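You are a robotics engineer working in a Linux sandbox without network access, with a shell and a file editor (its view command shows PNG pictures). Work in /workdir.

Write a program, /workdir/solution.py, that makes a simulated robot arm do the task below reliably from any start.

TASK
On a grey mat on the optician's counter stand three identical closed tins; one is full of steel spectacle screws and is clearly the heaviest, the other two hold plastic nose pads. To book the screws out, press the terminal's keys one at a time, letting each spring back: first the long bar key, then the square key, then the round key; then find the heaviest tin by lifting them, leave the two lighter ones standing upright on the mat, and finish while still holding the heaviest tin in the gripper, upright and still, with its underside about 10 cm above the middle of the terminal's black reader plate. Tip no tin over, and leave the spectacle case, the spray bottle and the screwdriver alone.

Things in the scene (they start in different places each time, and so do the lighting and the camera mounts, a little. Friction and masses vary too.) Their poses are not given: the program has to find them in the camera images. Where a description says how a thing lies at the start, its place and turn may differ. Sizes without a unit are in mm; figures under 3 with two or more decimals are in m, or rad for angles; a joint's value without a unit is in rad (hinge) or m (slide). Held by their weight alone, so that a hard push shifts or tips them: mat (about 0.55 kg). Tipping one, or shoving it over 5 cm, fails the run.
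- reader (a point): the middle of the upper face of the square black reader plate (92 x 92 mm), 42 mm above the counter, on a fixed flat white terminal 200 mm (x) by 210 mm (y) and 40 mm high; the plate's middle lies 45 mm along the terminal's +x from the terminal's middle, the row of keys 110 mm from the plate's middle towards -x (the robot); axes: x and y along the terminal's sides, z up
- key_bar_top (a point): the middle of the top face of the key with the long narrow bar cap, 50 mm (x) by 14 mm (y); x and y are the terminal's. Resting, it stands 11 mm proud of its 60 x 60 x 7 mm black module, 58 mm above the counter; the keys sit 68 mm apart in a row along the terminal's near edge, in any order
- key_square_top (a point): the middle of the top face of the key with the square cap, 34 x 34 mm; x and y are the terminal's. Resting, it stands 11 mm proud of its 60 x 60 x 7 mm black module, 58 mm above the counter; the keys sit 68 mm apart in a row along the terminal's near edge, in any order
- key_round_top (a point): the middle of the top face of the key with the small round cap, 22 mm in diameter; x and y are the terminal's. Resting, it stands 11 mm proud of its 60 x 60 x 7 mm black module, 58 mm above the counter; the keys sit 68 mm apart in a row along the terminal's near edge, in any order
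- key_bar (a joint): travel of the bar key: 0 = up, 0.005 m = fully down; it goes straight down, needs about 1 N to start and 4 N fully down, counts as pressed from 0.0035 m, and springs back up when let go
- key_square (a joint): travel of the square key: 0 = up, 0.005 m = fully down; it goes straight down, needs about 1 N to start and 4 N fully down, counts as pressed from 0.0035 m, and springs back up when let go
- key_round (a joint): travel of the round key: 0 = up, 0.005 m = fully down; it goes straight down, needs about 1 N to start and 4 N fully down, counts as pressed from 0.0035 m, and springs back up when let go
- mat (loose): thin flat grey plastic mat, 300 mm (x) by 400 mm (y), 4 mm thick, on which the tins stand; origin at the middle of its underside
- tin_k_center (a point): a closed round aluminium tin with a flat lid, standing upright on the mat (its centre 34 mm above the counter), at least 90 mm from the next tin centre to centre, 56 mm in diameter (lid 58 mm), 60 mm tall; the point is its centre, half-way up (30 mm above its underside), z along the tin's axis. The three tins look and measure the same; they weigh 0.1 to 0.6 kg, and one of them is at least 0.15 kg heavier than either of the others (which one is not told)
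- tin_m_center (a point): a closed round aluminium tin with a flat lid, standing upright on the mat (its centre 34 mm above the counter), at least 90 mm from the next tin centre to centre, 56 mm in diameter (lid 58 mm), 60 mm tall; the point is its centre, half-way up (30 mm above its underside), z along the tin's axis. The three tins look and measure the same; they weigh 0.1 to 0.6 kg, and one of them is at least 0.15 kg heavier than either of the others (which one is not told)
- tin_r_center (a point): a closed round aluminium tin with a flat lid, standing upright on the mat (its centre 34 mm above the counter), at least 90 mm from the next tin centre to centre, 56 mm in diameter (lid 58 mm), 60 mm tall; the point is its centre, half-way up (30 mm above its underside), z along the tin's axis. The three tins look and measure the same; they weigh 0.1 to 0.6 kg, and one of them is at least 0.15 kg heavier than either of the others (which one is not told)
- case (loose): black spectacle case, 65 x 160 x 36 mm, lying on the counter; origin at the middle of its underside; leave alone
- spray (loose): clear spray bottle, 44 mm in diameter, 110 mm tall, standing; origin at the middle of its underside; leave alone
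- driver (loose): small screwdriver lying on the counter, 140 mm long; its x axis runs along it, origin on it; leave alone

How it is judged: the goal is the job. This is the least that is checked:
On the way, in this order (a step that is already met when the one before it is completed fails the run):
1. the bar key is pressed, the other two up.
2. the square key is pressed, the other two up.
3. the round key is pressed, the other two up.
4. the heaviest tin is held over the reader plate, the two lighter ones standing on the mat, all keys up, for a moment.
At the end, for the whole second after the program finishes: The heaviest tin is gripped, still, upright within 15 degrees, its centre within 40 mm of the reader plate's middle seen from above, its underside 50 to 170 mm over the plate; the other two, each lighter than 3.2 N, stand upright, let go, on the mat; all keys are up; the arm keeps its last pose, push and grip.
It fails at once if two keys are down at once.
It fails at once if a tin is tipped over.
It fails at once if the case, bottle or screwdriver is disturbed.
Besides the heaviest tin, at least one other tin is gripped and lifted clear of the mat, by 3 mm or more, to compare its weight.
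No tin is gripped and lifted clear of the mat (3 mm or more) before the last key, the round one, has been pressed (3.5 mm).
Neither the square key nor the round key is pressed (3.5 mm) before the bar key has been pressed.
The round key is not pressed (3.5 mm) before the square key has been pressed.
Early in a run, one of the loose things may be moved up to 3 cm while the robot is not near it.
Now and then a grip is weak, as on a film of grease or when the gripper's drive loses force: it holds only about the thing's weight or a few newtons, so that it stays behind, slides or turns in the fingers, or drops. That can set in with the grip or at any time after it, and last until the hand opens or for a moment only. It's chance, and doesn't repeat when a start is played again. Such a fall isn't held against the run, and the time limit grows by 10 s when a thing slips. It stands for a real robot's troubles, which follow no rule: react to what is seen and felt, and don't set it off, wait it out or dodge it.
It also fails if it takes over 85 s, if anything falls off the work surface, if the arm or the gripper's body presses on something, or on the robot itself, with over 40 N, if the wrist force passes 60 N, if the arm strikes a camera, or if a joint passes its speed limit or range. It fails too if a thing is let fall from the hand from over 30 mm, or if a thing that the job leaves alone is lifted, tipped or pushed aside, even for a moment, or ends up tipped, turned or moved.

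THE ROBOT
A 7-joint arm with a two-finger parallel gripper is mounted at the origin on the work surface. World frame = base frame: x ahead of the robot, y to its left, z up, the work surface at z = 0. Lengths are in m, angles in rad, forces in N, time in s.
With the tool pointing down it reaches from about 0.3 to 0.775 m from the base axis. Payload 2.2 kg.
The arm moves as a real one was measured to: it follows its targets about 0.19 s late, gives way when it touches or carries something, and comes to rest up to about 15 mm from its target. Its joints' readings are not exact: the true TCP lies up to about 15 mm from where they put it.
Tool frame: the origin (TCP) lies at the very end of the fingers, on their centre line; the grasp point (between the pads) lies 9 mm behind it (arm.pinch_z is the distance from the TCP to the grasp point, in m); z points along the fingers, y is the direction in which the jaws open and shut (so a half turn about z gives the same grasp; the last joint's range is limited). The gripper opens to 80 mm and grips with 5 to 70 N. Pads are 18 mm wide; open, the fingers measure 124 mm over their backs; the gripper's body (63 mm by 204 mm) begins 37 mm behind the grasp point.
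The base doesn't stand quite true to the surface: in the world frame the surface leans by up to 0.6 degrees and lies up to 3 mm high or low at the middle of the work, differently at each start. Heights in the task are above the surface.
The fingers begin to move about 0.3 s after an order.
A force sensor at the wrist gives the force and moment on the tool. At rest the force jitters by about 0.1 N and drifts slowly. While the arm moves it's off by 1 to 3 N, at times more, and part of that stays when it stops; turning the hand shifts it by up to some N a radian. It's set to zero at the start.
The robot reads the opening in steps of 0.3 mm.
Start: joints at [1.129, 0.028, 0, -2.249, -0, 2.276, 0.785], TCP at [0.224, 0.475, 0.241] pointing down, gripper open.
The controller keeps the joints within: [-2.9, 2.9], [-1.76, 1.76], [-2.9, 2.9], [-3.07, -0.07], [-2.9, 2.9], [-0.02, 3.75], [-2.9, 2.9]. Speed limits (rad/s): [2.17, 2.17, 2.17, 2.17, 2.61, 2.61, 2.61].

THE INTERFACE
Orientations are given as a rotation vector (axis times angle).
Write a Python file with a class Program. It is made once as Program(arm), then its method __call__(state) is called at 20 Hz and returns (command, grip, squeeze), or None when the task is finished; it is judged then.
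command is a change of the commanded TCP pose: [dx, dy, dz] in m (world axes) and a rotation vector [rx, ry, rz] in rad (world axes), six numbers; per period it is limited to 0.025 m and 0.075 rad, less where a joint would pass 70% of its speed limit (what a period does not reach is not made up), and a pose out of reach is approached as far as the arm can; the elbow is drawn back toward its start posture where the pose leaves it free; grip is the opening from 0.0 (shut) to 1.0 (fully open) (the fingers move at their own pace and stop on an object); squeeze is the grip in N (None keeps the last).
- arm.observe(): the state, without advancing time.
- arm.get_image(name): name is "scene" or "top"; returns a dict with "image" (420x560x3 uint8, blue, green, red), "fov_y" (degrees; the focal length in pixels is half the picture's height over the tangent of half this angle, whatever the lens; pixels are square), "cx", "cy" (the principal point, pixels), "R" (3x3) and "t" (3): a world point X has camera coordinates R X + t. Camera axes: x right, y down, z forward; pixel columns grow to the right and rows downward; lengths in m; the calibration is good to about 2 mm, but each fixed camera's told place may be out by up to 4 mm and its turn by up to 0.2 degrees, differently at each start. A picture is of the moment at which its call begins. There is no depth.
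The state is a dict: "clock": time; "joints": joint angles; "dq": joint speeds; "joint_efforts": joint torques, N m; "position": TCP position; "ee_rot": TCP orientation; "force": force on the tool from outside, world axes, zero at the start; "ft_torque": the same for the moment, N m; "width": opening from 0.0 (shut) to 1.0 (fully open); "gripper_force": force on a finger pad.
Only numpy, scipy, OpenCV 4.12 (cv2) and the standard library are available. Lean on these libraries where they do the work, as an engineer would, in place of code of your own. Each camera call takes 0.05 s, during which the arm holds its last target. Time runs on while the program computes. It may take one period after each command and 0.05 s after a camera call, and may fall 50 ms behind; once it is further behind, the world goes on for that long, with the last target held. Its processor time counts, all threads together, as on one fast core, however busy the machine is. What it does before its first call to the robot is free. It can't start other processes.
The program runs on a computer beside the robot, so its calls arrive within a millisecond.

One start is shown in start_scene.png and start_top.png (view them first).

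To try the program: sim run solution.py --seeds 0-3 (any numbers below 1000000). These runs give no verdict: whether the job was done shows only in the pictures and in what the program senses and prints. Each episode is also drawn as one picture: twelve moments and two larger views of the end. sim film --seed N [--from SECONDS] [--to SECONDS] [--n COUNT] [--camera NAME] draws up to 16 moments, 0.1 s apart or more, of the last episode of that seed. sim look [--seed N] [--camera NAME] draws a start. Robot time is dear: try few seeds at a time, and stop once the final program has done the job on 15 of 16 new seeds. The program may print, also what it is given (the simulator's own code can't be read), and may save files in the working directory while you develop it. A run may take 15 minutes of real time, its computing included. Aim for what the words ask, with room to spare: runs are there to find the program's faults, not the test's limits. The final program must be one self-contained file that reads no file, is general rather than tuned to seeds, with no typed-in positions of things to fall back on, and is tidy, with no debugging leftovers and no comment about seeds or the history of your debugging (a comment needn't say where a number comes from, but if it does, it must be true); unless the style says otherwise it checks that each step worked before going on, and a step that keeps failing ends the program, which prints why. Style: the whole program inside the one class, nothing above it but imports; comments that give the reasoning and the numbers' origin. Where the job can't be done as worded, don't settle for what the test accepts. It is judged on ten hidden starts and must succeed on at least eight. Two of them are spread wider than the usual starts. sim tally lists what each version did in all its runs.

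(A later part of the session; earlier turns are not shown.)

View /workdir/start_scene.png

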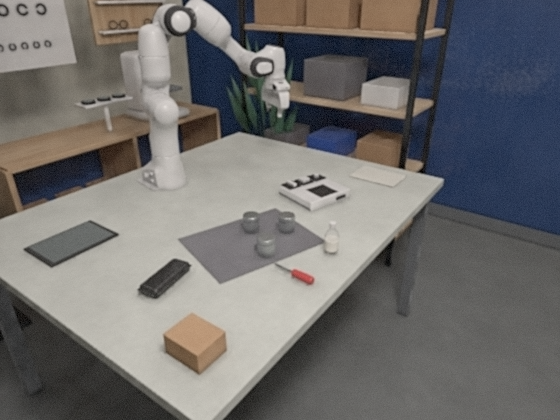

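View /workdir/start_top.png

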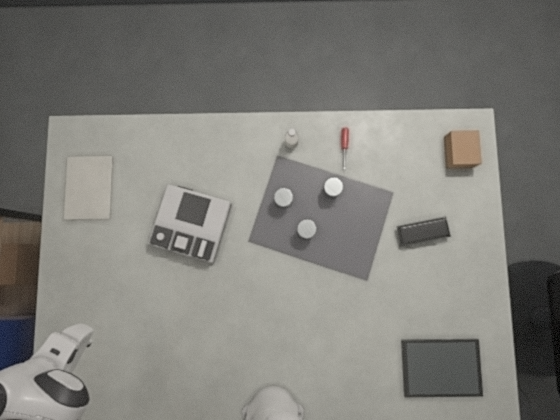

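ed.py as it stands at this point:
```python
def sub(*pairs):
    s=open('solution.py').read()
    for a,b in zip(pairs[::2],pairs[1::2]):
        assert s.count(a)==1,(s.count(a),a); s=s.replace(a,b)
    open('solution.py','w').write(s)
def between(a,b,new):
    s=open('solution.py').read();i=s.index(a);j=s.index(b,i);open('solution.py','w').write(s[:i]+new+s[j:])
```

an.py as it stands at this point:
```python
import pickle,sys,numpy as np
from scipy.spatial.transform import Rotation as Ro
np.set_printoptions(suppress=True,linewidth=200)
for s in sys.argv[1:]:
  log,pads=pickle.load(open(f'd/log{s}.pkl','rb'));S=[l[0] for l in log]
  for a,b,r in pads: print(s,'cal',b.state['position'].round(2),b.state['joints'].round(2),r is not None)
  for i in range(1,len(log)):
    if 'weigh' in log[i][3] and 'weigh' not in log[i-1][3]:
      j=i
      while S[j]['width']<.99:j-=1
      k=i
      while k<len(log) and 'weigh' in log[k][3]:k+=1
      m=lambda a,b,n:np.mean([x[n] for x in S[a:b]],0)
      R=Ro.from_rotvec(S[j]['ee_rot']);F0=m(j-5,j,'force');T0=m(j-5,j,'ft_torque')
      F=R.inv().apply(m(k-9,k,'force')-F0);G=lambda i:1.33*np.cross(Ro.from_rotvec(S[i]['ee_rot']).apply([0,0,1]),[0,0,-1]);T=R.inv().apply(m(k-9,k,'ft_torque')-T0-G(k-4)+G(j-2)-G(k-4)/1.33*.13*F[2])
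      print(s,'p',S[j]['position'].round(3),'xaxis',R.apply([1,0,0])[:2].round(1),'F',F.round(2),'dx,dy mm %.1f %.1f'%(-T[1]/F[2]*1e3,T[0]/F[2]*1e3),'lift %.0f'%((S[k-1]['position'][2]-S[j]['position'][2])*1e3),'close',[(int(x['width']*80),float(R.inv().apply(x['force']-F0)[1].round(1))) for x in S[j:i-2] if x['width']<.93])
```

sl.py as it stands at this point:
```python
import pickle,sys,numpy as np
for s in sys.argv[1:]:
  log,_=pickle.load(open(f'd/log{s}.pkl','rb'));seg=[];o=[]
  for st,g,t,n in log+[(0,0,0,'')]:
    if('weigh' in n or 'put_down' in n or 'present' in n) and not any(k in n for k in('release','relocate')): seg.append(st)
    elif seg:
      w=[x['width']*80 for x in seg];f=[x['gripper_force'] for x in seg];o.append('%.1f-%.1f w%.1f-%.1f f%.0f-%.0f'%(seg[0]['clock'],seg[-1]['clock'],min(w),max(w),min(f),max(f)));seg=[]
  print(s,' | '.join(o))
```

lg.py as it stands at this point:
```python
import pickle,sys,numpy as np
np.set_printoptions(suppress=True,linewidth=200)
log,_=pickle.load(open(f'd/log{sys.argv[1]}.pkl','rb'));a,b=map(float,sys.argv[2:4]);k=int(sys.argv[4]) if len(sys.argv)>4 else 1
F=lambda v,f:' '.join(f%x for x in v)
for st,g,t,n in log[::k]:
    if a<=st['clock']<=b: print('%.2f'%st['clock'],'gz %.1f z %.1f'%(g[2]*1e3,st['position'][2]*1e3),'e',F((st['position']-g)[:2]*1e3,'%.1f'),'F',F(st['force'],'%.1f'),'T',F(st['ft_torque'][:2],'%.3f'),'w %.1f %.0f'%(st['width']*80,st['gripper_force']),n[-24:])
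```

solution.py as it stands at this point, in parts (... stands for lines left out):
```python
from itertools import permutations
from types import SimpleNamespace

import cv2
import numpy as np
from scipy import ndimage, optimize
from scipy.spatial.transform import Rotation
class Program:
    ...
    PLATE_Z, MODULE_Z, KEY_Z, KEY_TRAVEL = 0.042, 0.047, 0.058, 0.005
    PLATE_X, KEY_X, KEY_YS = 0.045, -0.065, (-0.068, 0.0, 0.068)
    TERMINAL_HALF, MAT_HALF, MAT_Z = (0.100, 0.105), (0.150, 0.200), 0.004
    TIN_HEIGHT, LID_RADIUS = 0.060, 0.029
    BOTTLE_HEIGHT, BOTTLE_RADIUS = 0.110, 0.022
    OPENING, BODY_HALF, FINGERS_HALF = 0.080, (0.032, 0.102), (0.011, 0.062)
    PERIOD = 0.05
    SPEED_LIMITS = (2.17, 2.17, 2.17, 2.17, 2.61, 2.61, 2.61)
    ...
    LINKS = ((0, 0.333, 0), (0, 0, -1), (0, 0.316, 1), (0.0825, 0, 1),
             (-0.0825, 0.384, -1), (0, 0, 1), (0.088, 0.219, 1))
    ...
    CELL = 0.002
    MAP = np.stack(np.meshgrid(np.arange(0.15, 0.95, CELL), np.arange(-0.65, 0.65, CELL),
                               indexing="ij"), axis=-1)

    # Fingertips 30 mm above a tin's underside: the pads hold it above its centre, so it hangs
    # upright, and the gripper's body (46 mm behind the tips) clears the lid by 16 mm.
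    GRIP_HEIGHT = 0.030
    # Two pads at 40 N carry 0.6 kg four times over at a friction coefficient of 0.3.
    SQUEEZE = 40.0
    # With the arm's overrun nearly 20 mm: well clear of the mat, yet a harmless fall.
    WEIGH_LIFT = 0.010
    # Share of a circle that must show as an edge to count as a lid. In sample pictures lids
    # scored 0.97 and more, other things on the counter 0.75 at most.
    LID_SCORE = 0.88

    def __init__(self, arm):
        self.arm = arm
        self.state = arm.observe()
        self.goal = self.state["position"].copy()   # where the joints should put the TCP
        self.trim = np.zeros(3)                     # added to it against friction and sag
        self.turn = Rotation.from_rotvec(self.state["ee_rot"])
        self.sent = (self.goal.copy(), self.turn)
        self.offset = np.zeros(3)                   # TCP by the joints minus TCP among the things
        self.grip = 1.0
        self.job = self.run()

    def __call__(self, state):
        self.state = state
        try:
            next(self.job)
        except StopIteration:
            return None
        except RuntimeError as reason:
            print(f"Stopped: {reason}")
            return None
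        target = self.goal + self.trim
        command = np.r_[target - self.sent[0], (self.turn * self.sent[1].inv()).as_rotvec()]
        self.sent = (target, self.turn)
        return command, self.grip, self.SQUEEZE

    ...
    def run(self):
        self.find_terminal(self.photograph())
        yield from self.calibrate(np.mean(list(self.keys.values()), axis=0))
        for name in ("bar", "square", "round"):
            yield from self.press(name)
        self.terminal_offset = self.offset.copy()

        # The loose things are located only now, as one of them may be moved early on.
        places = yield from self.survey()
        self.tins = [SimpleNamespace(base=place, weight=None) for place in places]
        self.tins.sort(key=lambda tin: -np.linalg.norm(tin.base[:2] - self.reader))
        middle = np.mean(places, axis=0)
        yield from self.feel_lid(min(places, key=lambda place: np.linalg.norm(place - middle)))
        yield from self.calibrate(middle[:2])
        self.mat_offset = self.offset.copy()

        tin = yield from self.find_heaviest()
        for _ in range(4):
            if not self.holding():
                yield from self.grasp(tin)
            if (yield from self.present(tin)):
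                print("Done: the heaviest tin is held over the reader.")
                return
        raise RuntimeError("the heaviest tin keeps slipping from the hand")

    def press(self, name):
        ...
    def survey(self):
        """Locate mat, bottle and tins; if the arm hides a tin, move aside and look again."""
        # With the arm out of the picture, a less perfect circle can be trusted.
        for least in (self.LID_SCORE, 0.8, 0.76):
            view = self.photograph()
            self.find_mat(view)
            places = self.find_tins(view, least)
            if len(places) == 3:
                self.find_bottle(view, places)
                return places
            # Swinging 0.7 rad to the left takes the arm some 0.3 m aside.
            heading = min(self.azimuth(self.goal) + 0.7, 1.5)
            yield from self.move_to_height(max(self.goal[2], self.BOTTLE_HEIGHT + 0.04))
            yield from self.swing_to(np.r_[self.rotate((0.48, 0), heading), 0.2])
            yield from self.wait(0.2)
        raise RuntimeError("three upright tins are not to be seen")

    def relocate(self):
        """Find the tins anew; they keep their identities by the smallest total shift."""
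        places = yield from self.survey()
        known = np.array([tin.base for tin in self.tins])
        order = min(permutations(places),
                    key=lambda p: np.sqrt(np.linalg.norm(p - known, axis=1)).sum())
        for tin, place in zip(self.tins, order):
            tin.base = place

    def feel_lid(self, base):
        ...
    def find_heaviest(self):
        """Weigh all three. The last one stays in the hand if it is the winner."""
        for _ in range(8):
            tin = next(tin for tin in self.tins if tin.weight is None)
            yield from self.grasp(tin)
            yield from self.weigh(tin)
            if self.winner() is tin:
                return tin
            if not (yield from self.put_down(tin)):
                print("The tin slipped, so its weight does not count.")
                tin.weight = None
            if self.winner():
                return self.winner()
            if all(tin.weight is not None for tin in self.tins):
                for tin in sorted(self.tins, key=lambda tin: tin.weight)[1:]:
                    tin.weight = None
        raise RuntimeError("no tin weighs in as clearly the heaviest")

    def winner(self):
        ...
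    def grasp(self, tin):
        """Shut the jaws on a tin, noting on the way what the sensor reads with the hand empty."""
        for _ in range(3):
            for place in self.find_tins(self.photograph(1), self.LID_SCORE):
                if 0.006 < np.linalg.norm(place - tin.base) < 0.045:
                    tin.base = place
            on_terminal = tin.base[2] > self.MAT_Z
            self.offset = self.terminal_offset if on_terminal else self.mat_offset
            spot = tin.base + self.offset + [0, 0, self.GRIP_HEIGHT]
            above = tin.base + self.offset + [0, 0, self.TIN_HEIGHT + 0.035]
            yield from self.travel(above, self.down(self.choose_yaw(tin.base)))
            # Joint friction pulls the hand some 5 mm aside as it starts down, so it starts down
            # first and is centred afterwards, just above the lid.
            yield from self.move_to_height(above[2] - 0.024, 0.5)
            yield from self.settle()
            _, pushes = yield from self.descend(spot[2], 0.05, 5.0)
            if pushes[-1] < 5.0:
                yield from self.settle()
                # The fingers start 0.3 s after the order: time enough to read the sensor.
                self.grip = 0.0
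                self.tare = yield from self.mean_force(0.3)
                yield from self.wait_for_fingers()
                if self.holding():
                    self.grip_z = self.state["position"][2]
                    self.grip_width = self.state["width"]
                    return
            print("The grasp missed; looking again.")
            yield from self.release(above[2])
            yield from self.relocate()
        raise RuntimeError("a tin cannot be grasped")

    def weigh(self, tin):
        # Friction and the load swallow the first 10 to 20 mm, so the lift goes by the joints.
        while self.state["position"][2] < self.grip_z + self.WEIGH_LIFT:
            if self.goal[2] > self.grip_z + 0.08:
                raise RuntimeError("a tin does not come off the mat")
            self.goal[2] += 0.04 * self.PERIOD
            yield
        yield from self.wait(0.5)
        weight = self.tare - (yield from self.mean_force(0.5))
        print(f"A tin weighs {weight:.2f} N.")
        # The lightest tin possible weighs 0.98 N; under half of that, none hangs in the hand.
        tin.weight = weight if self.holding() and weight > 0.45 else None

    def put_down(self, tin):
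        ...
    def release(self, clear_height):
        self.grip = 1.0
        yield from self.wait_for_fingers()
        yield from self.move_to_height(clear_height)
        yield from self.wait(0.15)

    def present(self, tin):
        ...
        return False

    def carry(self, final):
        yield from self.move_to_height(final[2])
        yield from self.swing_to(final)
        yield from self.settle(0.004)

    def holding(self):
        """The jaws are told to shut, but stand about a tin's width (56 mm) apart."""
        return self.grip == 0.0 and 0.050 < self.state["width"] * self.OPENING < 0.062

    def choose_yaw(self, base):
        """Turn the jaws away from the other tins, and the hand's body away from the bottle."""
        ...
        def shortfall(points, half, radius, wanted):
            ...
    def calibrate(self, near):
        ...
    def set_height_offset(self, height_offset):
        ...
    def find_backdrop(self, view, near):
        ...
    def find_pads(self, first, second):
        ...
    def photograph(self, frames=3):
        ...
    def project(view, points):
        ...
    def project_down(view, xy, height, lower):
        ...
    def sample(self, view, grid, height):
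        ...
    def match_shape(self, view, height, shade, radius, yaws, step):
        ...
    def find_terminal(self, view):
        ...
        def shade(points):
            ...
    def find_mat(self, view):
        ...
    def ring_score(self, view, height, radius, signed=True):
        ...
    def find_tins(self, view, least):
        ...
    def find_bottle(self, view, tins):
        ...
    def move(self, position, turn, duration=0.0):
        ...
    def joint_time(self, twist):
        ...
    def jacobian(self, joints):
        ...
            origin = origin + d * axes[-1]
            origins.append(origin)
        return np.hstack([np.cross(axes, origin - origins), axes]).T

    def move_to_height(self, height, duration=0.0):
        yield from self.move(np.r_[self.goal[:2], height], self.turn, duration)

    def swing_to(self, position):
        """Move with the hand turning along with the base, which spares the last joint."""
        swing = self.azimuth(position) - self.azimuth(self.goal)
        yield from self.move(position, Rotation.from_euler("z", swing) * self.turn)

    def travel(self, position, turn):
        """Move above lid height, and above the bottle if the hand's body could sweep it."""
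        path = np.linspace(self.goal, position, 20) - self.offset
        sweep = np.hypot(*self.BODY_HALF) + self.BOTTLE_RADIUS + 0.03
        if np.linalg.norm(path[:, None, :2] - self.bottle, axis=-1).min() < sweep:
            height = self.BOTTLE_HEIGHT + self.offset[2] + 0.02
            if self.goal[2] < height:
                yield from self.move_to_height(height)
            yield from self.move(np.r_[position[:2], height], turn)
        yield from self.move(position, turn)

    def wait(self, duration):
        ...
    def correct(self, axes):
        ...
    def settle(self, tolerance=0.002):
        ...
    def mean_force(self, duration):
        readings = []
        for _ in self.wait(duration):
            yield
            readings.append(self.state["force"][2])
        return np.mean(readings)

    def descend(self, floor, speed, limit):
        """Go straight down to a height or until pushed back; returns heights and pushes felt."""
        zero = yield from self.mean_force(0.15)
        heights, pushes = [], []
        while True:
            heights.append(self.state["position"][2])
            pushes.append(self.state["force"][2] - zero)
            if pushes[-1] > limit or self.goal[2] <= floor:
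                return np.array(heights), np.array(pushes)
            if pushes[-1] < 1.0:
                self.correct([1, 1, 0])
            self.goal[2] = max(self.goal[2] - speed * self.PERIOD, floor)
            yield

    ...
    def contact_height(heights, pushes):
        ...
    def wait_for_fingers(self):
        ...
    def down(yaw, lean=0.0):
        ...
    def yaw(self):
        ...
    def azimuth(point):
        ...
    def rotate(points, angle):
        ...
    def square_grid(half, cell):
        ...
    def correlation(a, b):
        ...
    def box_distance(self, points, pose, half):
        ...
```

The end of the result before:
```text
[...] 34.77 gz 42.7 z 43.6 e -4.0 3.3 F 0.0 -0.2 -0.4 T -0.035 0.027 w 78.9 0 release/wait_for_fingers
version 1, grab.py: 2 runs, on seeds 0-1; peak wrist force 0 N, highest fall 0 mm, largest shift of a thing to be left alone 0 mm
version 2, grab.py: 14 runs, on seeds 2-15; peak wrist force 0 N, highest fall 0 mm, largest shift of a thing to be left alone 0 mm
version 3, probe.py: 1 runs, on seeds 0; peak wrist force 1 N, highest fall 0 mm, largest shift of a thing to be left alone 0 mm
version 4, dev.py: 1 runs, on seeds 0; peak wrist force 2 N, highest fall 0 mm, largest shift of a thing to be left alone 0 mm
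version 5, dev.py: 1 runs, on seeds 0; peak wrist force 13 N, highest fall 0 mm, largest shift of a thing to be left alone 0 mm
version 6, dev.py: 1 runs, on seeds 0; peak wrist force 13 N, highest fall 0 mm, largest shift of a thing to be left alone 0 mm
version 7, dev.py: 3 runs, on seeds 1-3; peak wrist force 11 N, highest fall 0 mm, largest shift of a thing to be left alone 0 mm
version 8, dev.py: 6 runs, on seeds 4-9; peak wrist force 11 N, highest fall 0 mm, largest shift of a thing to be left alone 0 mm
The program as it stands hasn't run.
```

```bash
cd /workdir; python3 - <<'E'
from ed import *
sub('''        self.grip = 1.0
        self.job''','''        self.grip = 1.0
        self.grip_width = None                      # the opening at which a tin was gripped
        self.slipped = False                        # whether that grip has given way since
        self.job''',
'''        self.state = state
        try:
''','''        self.state = state
        if self.grip_width is not None:
            # A firm grip keeps its force, and its opening within one 0.3 mm step of the reading.
            shift = abs(state["width"] - self.grip_width) * self.OPENING
            if state["gripper_force"] < 0.7 * self.SQUEEZE or shift > 0.0007:
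                self.slipped = True
        try:
''','return command, self.grip, self.SQUEEZE','return command, self.grip, self.FULL_SQUEEZE if self.slipped else self.SQUEEZE',
'''    SQUEEZE = 40.0
''','''    # The gripper's full force is the first answer to a grip that gives way.
    SQUEEZE, FULL_SQUEEZE = 40.0, 70.0
''','base=place, weight=None','base=place, weight=None, astray=False',
'''        for tin, place in zip(self.tins, order):
            tin.base = place
''','''        for tin, place in zip(self.tins, order):
            tin.base, tin.astray = place, False
''',
'''                if 0.006 < np.linalg.norm(place - tin.base) < 0.045:
                    tin.base = place
''','''                if np.linalg.norm(place - tin.base) < 0.04:   # under half the tins' spacing
                    tin.base, tin.astray = place, False
            if tin.astray:
                yield from self.relocate()
''',
'''            yield from self.release(above[2])
            yield from self.relocate()
''','''            yield from self.release(above[2])
            tin.astray = True
''',
'if not (yield from self.put_down(tin)):','hung = yield from self.put_down(tin)\n            if tin.weight is None or not hung:',
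'def descend(self, floor, speed, limit):','def descend(self, floor, speed, limit, steer=True):','if pushes[-1] < 1.0:','if steer and pushes[-1] < 1.0:',
'height = self.BOTTLE_HEIGHT + self.offset[2] + 0.02\n','height = self.BOTTLE_HEIGHT + self.offset[2] + 0.02\n            if self.holding():\n                height += self.GRIP_HEIGHT + 0.015   # the tin below the fingers, and its sag\n',
'''            yield from self.swing_to(np.r_[self.rotate((0.48, 0), heading), 0.2])
''','''            aside = np.r_[self.rotate((0.48, 0), heading), 0.2]
            yield from self.move(aside, self.swung_to(aside))
''')
between('    def swing_to(','    def travel(','''    def swung_to(self, position):
        """The hand's turn there if it swings along with the base, sparing the last joint."""
        swing = self.azimuth(position) - self.azimuth(self.goal)
        return Rotation.from_euler("z", swing) * self.turn

''')
between('    def weigh(','    def holding(','''    def lift(self, height, speed):
        """Raise the tin to a height by the joints (friction and load swallow the first 10 to
        20 mm of the command). A tin that slips is taken no higher."""
        while self.state["position"][2] < height and not self.slipped:
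            if self.goal[2] > height + 0.07:
                raise RuntimeError("the arm does not lift the tin")
            self.goal[2] += speed * self.PERIOD
            yield

    def weigh(self, tin):
        """A short slow lift, with no turn, so that the sensor's zero stays where it was read."""
        yield from self.lift(self.grip_z + self.WEIGH_LIFT, 0.04)
        readings = []
        while len(readings) < 20 and not self.slipped:
            yield
            readings.append(self.state["force"][2])
        if not self.slipped:
            weight = self.tare - np.mean(readings[10:])   # the arm needs 0.5 s to come to rest
            print(f"A tin weighs {weight:.2f} N.")
            # The lightest tin possible weighs 0.98 N; under half of that, none hangs in the hand.
            tin.weight = weight if weight > 0.45 else None

    def put_down(self, tin):
        """Lower the tin until it stands and let go. True if it had really hung in the air."""
        standing = tin.base[2] + self.offset[2] + self.GRIP_HEIGHT
        hung = False
        if self.holding():
            # The hand retraces its way up, so it needs no steering. It hurries as far as even
            # a tin that has slid to the fingertips is still in the air.
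            if self.goal[2] > standing + self.GRIP_HEIGHT + 0.02:
                yield from self.move_to_height(standing + self.GRIP_HEIGHT)
            load = max(self.tare - self.state["force"][2], 0.0)
            heights, pushes = yield from self.descend(standing - 0.015, 0.03, load + 1.0, False)
            hung = heights[0] - self.contact_height(heights, pushes) > 0.005
        tin.astray = self.slipped or not hung
        yield from self.release(standing + self.TIN_HEIGHT + 0.010)
        return hung

    def release(self, clear_height):
        self.grip, self.grip_width, self.slipped = 1.0, None, False
        yield from self.wait_for_fingers()
        if self.state["width"] < 0.9:
            raise RuntimeError("the hand does not open")
        # Starting up, friction lets the hand drift up to 10 mm outwards: rise slanting inwards.
        inwards = self.rotate((-0.007, 0), self.azimuth(self.goal))
        yield from self.move(np.r_[self.goal[:2] + inwards, max(clear_height, self.goal[2])], self.turn)
        yield from self.wait(0.15)

    def present(self, tin):
        """Carry the tin to 10 cm over the reader. False if the grip gave way: the tin may have
        turned then, so it is stood down where it came from, or on the plate, for a fresh grip."""
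        # With the arm's overrun its underside travels some 30 mm above the other lids.
        lids = self.MAT_Z + self.TIN_HEIGHT + self.offset[2]
        yield from self.lift(lids + self.GRIP_HEIGHT + 0.010, 0.10)
        if not self.slipped:
            self.offset = self.terminal_offset
            tin.base = np.r_[self.reader, self.PLATE_Z]
            final = tin.base + self.offset + [0, 0, 0.100 + self.GRIP_HEIGHT]
            yield from self.travel(np.r_[final[:2], self.goal[2]], self.swung_to(final))
            for _ in chain(self.move_to_height(final[2]), self.settle(0.004), self.wait(0.4)):
                if self.slipped:
                    break
                yield
        if self.holding() and not self.slipped:
            return True
        print("The grip gave way; taking the tin afresh.")
        yield from self.put_down(tin)
        return False

''')
sub('import permutations','import chain, permutations')
E
cat > inj.txt <<'E'
_B2=Program
class Program(_B2):
    n=0
    def choose_yaw(s,b): return s.azimuth(b) if MODE=='yaw' and b[1]<0 else super().choose_yaw(b)
    def __call__(s,st):
        o=super().__call__(st)
        if o is None: return o
        if s.log[-1][3].startswith('present/travel') or s.n: s.n+=1
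        if s.n and s.grip==1: s.n=999
        if 12<s.n<(22 if MODE=='yaw' else 200): return o[0],o[1],(12 if MODE=='yaw' else 5)
        return o
E
cat > inj.sh <<'E'
(cat solution.py wrap.txt; echo "MODE='$2'"; cat inj.txt) > dev.py; sim run dev.py --seeds $1 | tee d/out.txt | grep -v -e LOG -e 'key went'
awk '/^seed [0-9]+:/{s=$2;gsub(":","",s)} /LOG/{print "mv",$2,"d/log"s".pkl"}' d/out.txt | uniq | sh
E
sh inj.sh 9 yaw; python3 an.py 9; python3 sl.py 9; sh inj.sh 6 drop; python3 sl.py 6
```

```text
seed 9: ran (79.53 s, 1.13 s of it while the program computed)
  peaks (forces smoothed over 0.04 s; joint_speed as a share of its limit): {'wrist_N': 10.76, 'joint_speed': 0.52}
  printed:
       15.4 ['feel_lid', 'travel'] off [ 1.5 -2.2  2.9]
    A tin weighs 2.04 N.
    A tin weighs 5.64 N.
    A tin weighs 2.34 N.
       60.9 ['present', 'lift'] off [ -0.7 -10.4   5.6]
    The grip gave way; taking the tin afresh.
       75.4 ['present', 'lift'] off [ 1.5 -2.2  2.9]
    Done: the heaviest tin is held over the reader.
seed 9 drawn, picture: /workdir/pics/film_30_9.png
1 run
9 cal [0.4  0.28 0.14] [ 0.94  0.19 -0.17 -2.35 -0.7   2.3  -0.07] True
9 cal [ 0.53 -0.22  0.15] [ 0.12  0.5  -0.27 -1.97 -0.87  1.97  0.04] True
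9 p [ 0.427 -0.364  0.041] xaxis [ 0.8 -0.6] F [ 0.38 -0.    2.03] dx,dy mm -1.0 -8.1 lift 21 close [(73, -0.0), (69, 0.2), (64, -0.0), (59, 1.2), (56, 0.0), (56, -0.3), (56, -0.0)]
9 p [ 0.597 -0.266  0.04 ] xaxis [ 0.9 -0.4] F [ 0.22 -0.01  5.65] dx,dy mm -5.0 -5.2 lift 21 close [(73, -0.1), (69, -0.1), (64, -0.3), (59, 0.1), (56, -0.5), (56, -0.0), (56, -0.0)]
9 p [ 0.525 -0.148  0.041] xaxis [ 1.  -0.3] F [0.12 0.08 2.32] dx,dy mm -1.2 -6.8 lift 21 close [(73, 0.0), (69, -0.1), (64, 0.1), (59, -0.1), (56, 0.2), (56, 0.3), (56, 0.3)]
9 32.4-35.5 w56.1-56.1 f40-40 | 41.3-44.8 w56.3-56.3 f40-40 | 52.2-55.4 w56.6-56.6 f40-40 | 60.9-66.0 w56.3-57.3 f12-70 | 75.4-78.2 w56.1-56.1 f40-40
seed 6: ran (66.4 s, 1.1 s of it while the program computed)
  peaks (forces smoothed over 0.04 s; joint_speed as a share of its limit): {'wrist_N': 10.72, 'joint_speed': 0.52}
  printed:
       15.2 ['feel_lid', 'travel'] off [10.2 -0.8  7.6]
    A tin weighs 2.00 N.
    A tin weighs 5.57 N.
    A tin weighs 2.19 N.
       56.5 ['present', 'lift'] off [ 7.1 -7.   7.1]
    The grip gave way; taking the tin afresh.
    Stopped: three upright tins are not to be seen
seed 6 drawn, picture: /workdir/pics/film_31_6.png
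1 run
6 28.0-31.1 w56.3-56.3 f40-40 | 36.7-40.1 w56.1-56.1 f40-40 | 45.9-49.0 w56.3-56.3 f40-40 | 56.5-59.6 w56.3-57.6 f5-40
```

```bash
cd /workdir; python3 lg.py 6 56.4 60.2 2; python3 lg.py 9 60.8 79 6 | cut -c1-30,70-; sim film --seed 6 --from 57.6 --to 59.8 --n 12
```

View /workdir/pics/film_31_6.png

```text
56.46 gz 46.1 z 42.3 e 0.5 0.3 F -0.8 -0.5 1.1 T -0.038 0.198 w 56.3 40 present/lift
56.56 gz 56.1 z 42.3 e 0.5 0.3 F -0.8 -0.4 1.2 T -0.044 0.238 w 56.3 40 present/lift
56.66 gz 66.1 z 42.4 e 0.7 0.3 F -0.7 0.1 -3.2 T -0.021 0.123 w 56.3 40 present/lift
56.76 gz 76.1 z 42.7 e 1.0 0.4 F -0.3 -0.0 -5.9 T -0.070 0.026 w 56.3 40 present/lift
56.86 gz 86.1 z 45.3 e 2.4 0.6 F 0.2 0.2 -6.1 T -0.052 -0.005 w 56.3 40 present/lift
56.96 gz 96.1 z 51.7 e 4.1 0.9 F -0.2 -0.2 -5.9 T -0.062 0.012 w 56.3 40 present/lift
57.06 gz 106.1 z 61.2 e 5.5 1.1 F -0.3 -0.3 -5.9 T -0.056 0.019 w 56.3 40 present/lift
57.16 gz 116.1 z 72.3 e 6.7 1.4 F 0.4 0.0 -5.0 T -0.056 0.011 w 56.3 40 present/lift
57.26 gz 126.1 z 83.7 e 7.8 1.6 F 0.3 0.1 -4.8 T -0.050 0.007 w 56.3 40 present/lift
57.36 gz 136.1 z 94.6 e 8.4 1.7 F 0.2 -0.0 -5.9 T -0.055 0.022 w 56.3 40 present/lift
57.46 gz 146.1 z 104.9 e 8.6 1.8 F -0.3 -0.2 -5.6 T -0.054 0.023 w 56.3 40 present/lift
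57.56 gz 151.1 z 114.8 e 8.2 0.3 F 1.0 -0.2 -5.4 T -0.062 0.015 w 56.3 40 present/travel/move
57.66 gz 151.1 z 124.7 e 4.8 -11.7 F 0.0 -0.2 -3.1 T -0.045 0.028 w 56.6 37 present/travel/move
57.76 gz 151.1 z 132.5 e -1.4 -32.1 F -0.1 -1.2 -4.6 T -0.206 0.013 w 56.8 40 present/travel/move
57.86 gz 151.1 z 136.2 e -9.0 -54.0 F -0.4 -2.4 -5.1 T -0.352 0.073 w 56.8 40 present/travel/move
57.96 gz 151.1 z 138.7 e -17.1 -71.1 F -0.1 -2.2 -5.9 T -0.358 0.103 w 56.8 40 present/travel/move
58.06 gz 151.1 z 141.6 e -23.3 -80.4 F -0.7 -1.6 -5.4 T -0.283 0.103 w 56.8 40 present/travel/move
58.16 gz 151.1 z 144.3 e -26.9 -82.0 F -0.3 -0.7 -5.2 T -0.167 0.062 w 56.8 40 present/travel/move
58.26 gz 151.1 z 146.3 e -28.1 -77.2 F 0.0 0.4 -5.2 T -0.071 0.041 w 57.3 5 present/travel/move
58.36 gz 151.1 z 147.1 e -27.1 -66.9 F 0.3 0.5 -4.6 T -0.017 0.013 w 57.3 5 present/travel/move
58.46 gz 151.1 z 147.0 e -23.8 -51.3 F 0.2 0.9 -5.3 T 0.035 -0.009 w 57.3 5 present/travel/move
58.56 gz 151.1 z 145.9 e -18.0 -30.0 F -0.1 1.6 -5.0 T 0.100 -0.024 w 57.3 5 present/travel/move
58.66 gz 147.2 z 144.0 e -11.5 -9.9 F 0.3 1.3 -5.2 T 0.132 -0.058 w 57.3 5 down/move_to_height/move
58.76 gz 134.7 z 141.4 e -6.7 1.5 F -0.2 1.7 -5.0 T 0.143 -0.037 w 57.3 5 down/move_to_height/move
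58.86 gz 120.8 z 137.2 e -3.8 4.8 F -0.2 0.6 -4.6 T 0.072 -0.070 w 57.3 5 down/move_to_height/move
58.96 gz 111.1 z 129.1 e -3.4 2.7 F -0.2 0.1 -4.5 T -0.047 -0.076 w 57.3 5 down/move_to_height/move
59.06 gz 109.6 z 117.7 e -4.4 -0.7 F 0.2 -0.7 -4.8 T -0.136 -0.050 w 57.3 5 _down/descend/mean_force
59.16 gz 109.6 z 106.0 e -4.9 -2.6 F -0.2 -0.0 -6.5 T -0.108 -0.081 w 57.3 5 _down/descend/mean_force
59.26 gz 106.6 z 98.1 e -5.0 -3.1 F -0.2 0.1 -6.8 T -0.089 -0.078 w 57.3 5 present/put_down/descend
59.36 gz 103.6 z 95.3 e -4.7 -2.7 F -0.6 0.2 -5.8 T -0.065 -0.093 w 57.3 5 present/put_down/descend
59.46 gz 100.6 z 95.0 e -4.1 -2.1 F -0.6 -0.0 -2.6 T -0.044 0.041 w 57.3 5 present/put_down/descend
59.56 gz 97.6 z 94.6 e -3.7 -1.7 F -0.2 0.4 -5.4 T -0.065 -0.098 w 57.6 5 present/put_down/descend
59.66 gz 96.1 z 92.8 e -3.6 -1.8 F -2.7 -0.7 1.6 T -0.228 0.414 w 57.6 5 se/wait_for_fingers/wait
59.76 gz 96.1 z 92.8 e -2.9 -1.6 F -0.6 0.1 -2.7 T -0.045 -0.012 w 57.1 40 se/wait_for_fingers/wait
59.86 gz 96.1 z 92.7 e -2.6 -1.5 F -0.8 0.3 -2.1 T -0.043 0.056 w 57.1 40 se/wait_for_fingers/wait
59.96 gz 96.1 z 92.7 e -2.5 -1.5 F -0.6 0.3 -2.1 T -0.024 0.050 w 57.1 40 se/wait_for_fingers/wait
60.06 gz 96.1 z 93.3 e -1.9 -1.2 F -0.2 0.3 0.0 T -0.024 -0.021 w 63.1 0 release/wait_for_fingers
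60.16 gz 96.1 z 94.8 e -0.2 -0.8 F -0.1 0.2 0.3 T -0.004 -0.032 w 72.7 0 release/wait_for_fingers
61.09 gz 64.6 z 40.8 e 1.7 -0.3 40 present/lift
61.39 gz 94.6 z 50.8 e 6.1 -1..3 40 present/lift
61.69 gz 124.6 z 83.1 e 9.6 -36.3 40 present/lift
61.99 gz 151.1 z 114.1 e 10.4  56.3 40 avel/move_to_height/move
62.29 gz 177.9 z 140.5 e 9.7 -56.3 40 avel/move_to_height/move
62.59 gz 177.9 z 162.5 e 11.4  56.3 40 present/travel/move
62.89 gz 177.9 z 160.0 e 16.7 w 57.3 12 present/travel/move
63.19 gz 177.9 z 160.4 e 20.5 w 56.3 70 present/travel/move
63.49 gz 177.9 z 162.9 e 15.6 56.3 70 present/travel/move
63.79 gz 177.9 z 166.7 e 2.7 -56.3 70 present/travel/move
64.09 gz 177.9 z 169.9 e -2.4 56.3 70 present/travel/move
64.39 gz 160.7 z 166.6 e -2.1 6.3 70 present/travel/move
64.69 gz 139.0 z 146.5 e -1.8  56.3 70 down/move_to_height/move
64.99 gz 104.9 z 121.5 e -0.8 56.3 70 down/move_to_height/move
65.29 gz 100.4 z 91.6 e -2.0 -6.3 70 present/put_down/descend
65.59 gz 91.4 z 89.4 e -0.3 -8.3 70 present/put_down/descend
65.89 gz 82.4 z 80.7 e -0.4 -9.3 70 present/put_down/descend
66.19 gz 77.9 z 80.2 e 1.0 -8. 40 se/wait_for_fingers/wait
66.49 gz 77.9 z 80.0 e 1.8 -8. 0 release/wait_for_fingers
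66.79 gz 77.9 z 78.9 e 2.6 -7.0 0 release/wait_for_fingers
67.09 gz 106.8 z 79.4 e 5.9 -50 0 nt/put_down/release/move
67.39 gz 144.9 z 105.9 e 15.6 0.0 0 nt/put_down/release/move
68.10 gz 150.0 z 140.8 e 13.2 0.0 0 rvey/move_to_height/move
68.40 gz 155.9 z 142.7 e 56.7  80.0 0 asp/relocate/survey/move
68.70 gz 169.7 z 148.0 e 107.0w 80.0 0 asp/relocate/survey/move
69.00 gz 185.4 z 164.4 e 111.2 80.0 0 asp/relocate/survey/move
69.30 gz 197.2 z 182.5 e 76.3 80.0 0 asp/relocate/survey/move
69.60 gz 200.0 z 194.4 e 19.0  0 asp/relocate/survey/wait
70.28 gz 196.5 z 196.0 e -7.8 .0 0 grasp/travel/move
70.58 gz 181.6 z 194.6 e -63.40.0 0 grasp/travel/move
70.88 gz 161.2 z 182.1 e -88.7.0 0 grasp/travel/move
71.18 gz 142.7 z 165.1 e -79.8 80.0 0 grasp/travel/move
71.48 gz 133.1 z 144.8 e -36.180.0 0 grasp/travel/move
71.78 gz 139.3 z 132.2 e 5.7 -0.0 0 rasp/move_to_height/move
72.08 gz 123.1 z 135.1 e 8.5 -0.0 0 rasp/move_to_height/move
72.38 gz 115.9 z 121.3 e 4.3 -0 0 grasp/settle/wait
72.68 gz 115.9 z 115.4 e 3.1 -.0 0 grasp/settle
72.98 gz 115.9 z 116.3 e 2.7 -0.0 0 grasp/settle
73.28 gz 115.9 z 116.2 e 0.9 -.0 0 grasp/descend/mean_force
73.58 gz 103.4 z 115.3 e 0.2 -0.0 0 grasp/descend
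73.88 gz 88.4 z 102.2 e -0.3 0 0 grasp/descend
74.18 gz 74.9 z 86.0 e -1.0 -0.0 0 grasp/descend
74.48 gz 74.9 z 75.1 e -1.1 -0.0 0 grasp/settle/wait
74.78 gz 74.9 z 75.6 e -0.0 0.0 0 grasp/mean_force
75.08 gz 74.9 z 75.7 e 0.1 0.8 1 sp/wait_for_fingers/wait
75.38 gz 79.9 z 75.7 e 0.2 0.7 40 present/lift
75.68 gz 109.9 z 76.3 e 0.7 1.1 40 present/lift
75.98 gz 139.9 z 95.3 e 5.2 4. 40 present/lift
76.28 gz 149.9 z 128.3 e 2.0 -6.1 40 present/travel/move
76.58 gz 173.5 z 138.9 e 2.6 2.1 40 present
76.88 gz 174.9 z 155.7 e 5.4 46.1 40 present
77.18 gz 174.9 z 159.1 e 5.3 46.1 40 present
77.48 gz 174.9 z 163.5 e 4.7 46.1 40 present
77.78 gz 174.9 z 170.4 e 3.0 26.1 40 present
78.08 gz 174.9 z 172.7 e 0.1 0.1 40 present
picture: /workdir/pics/part_0_6.png
```

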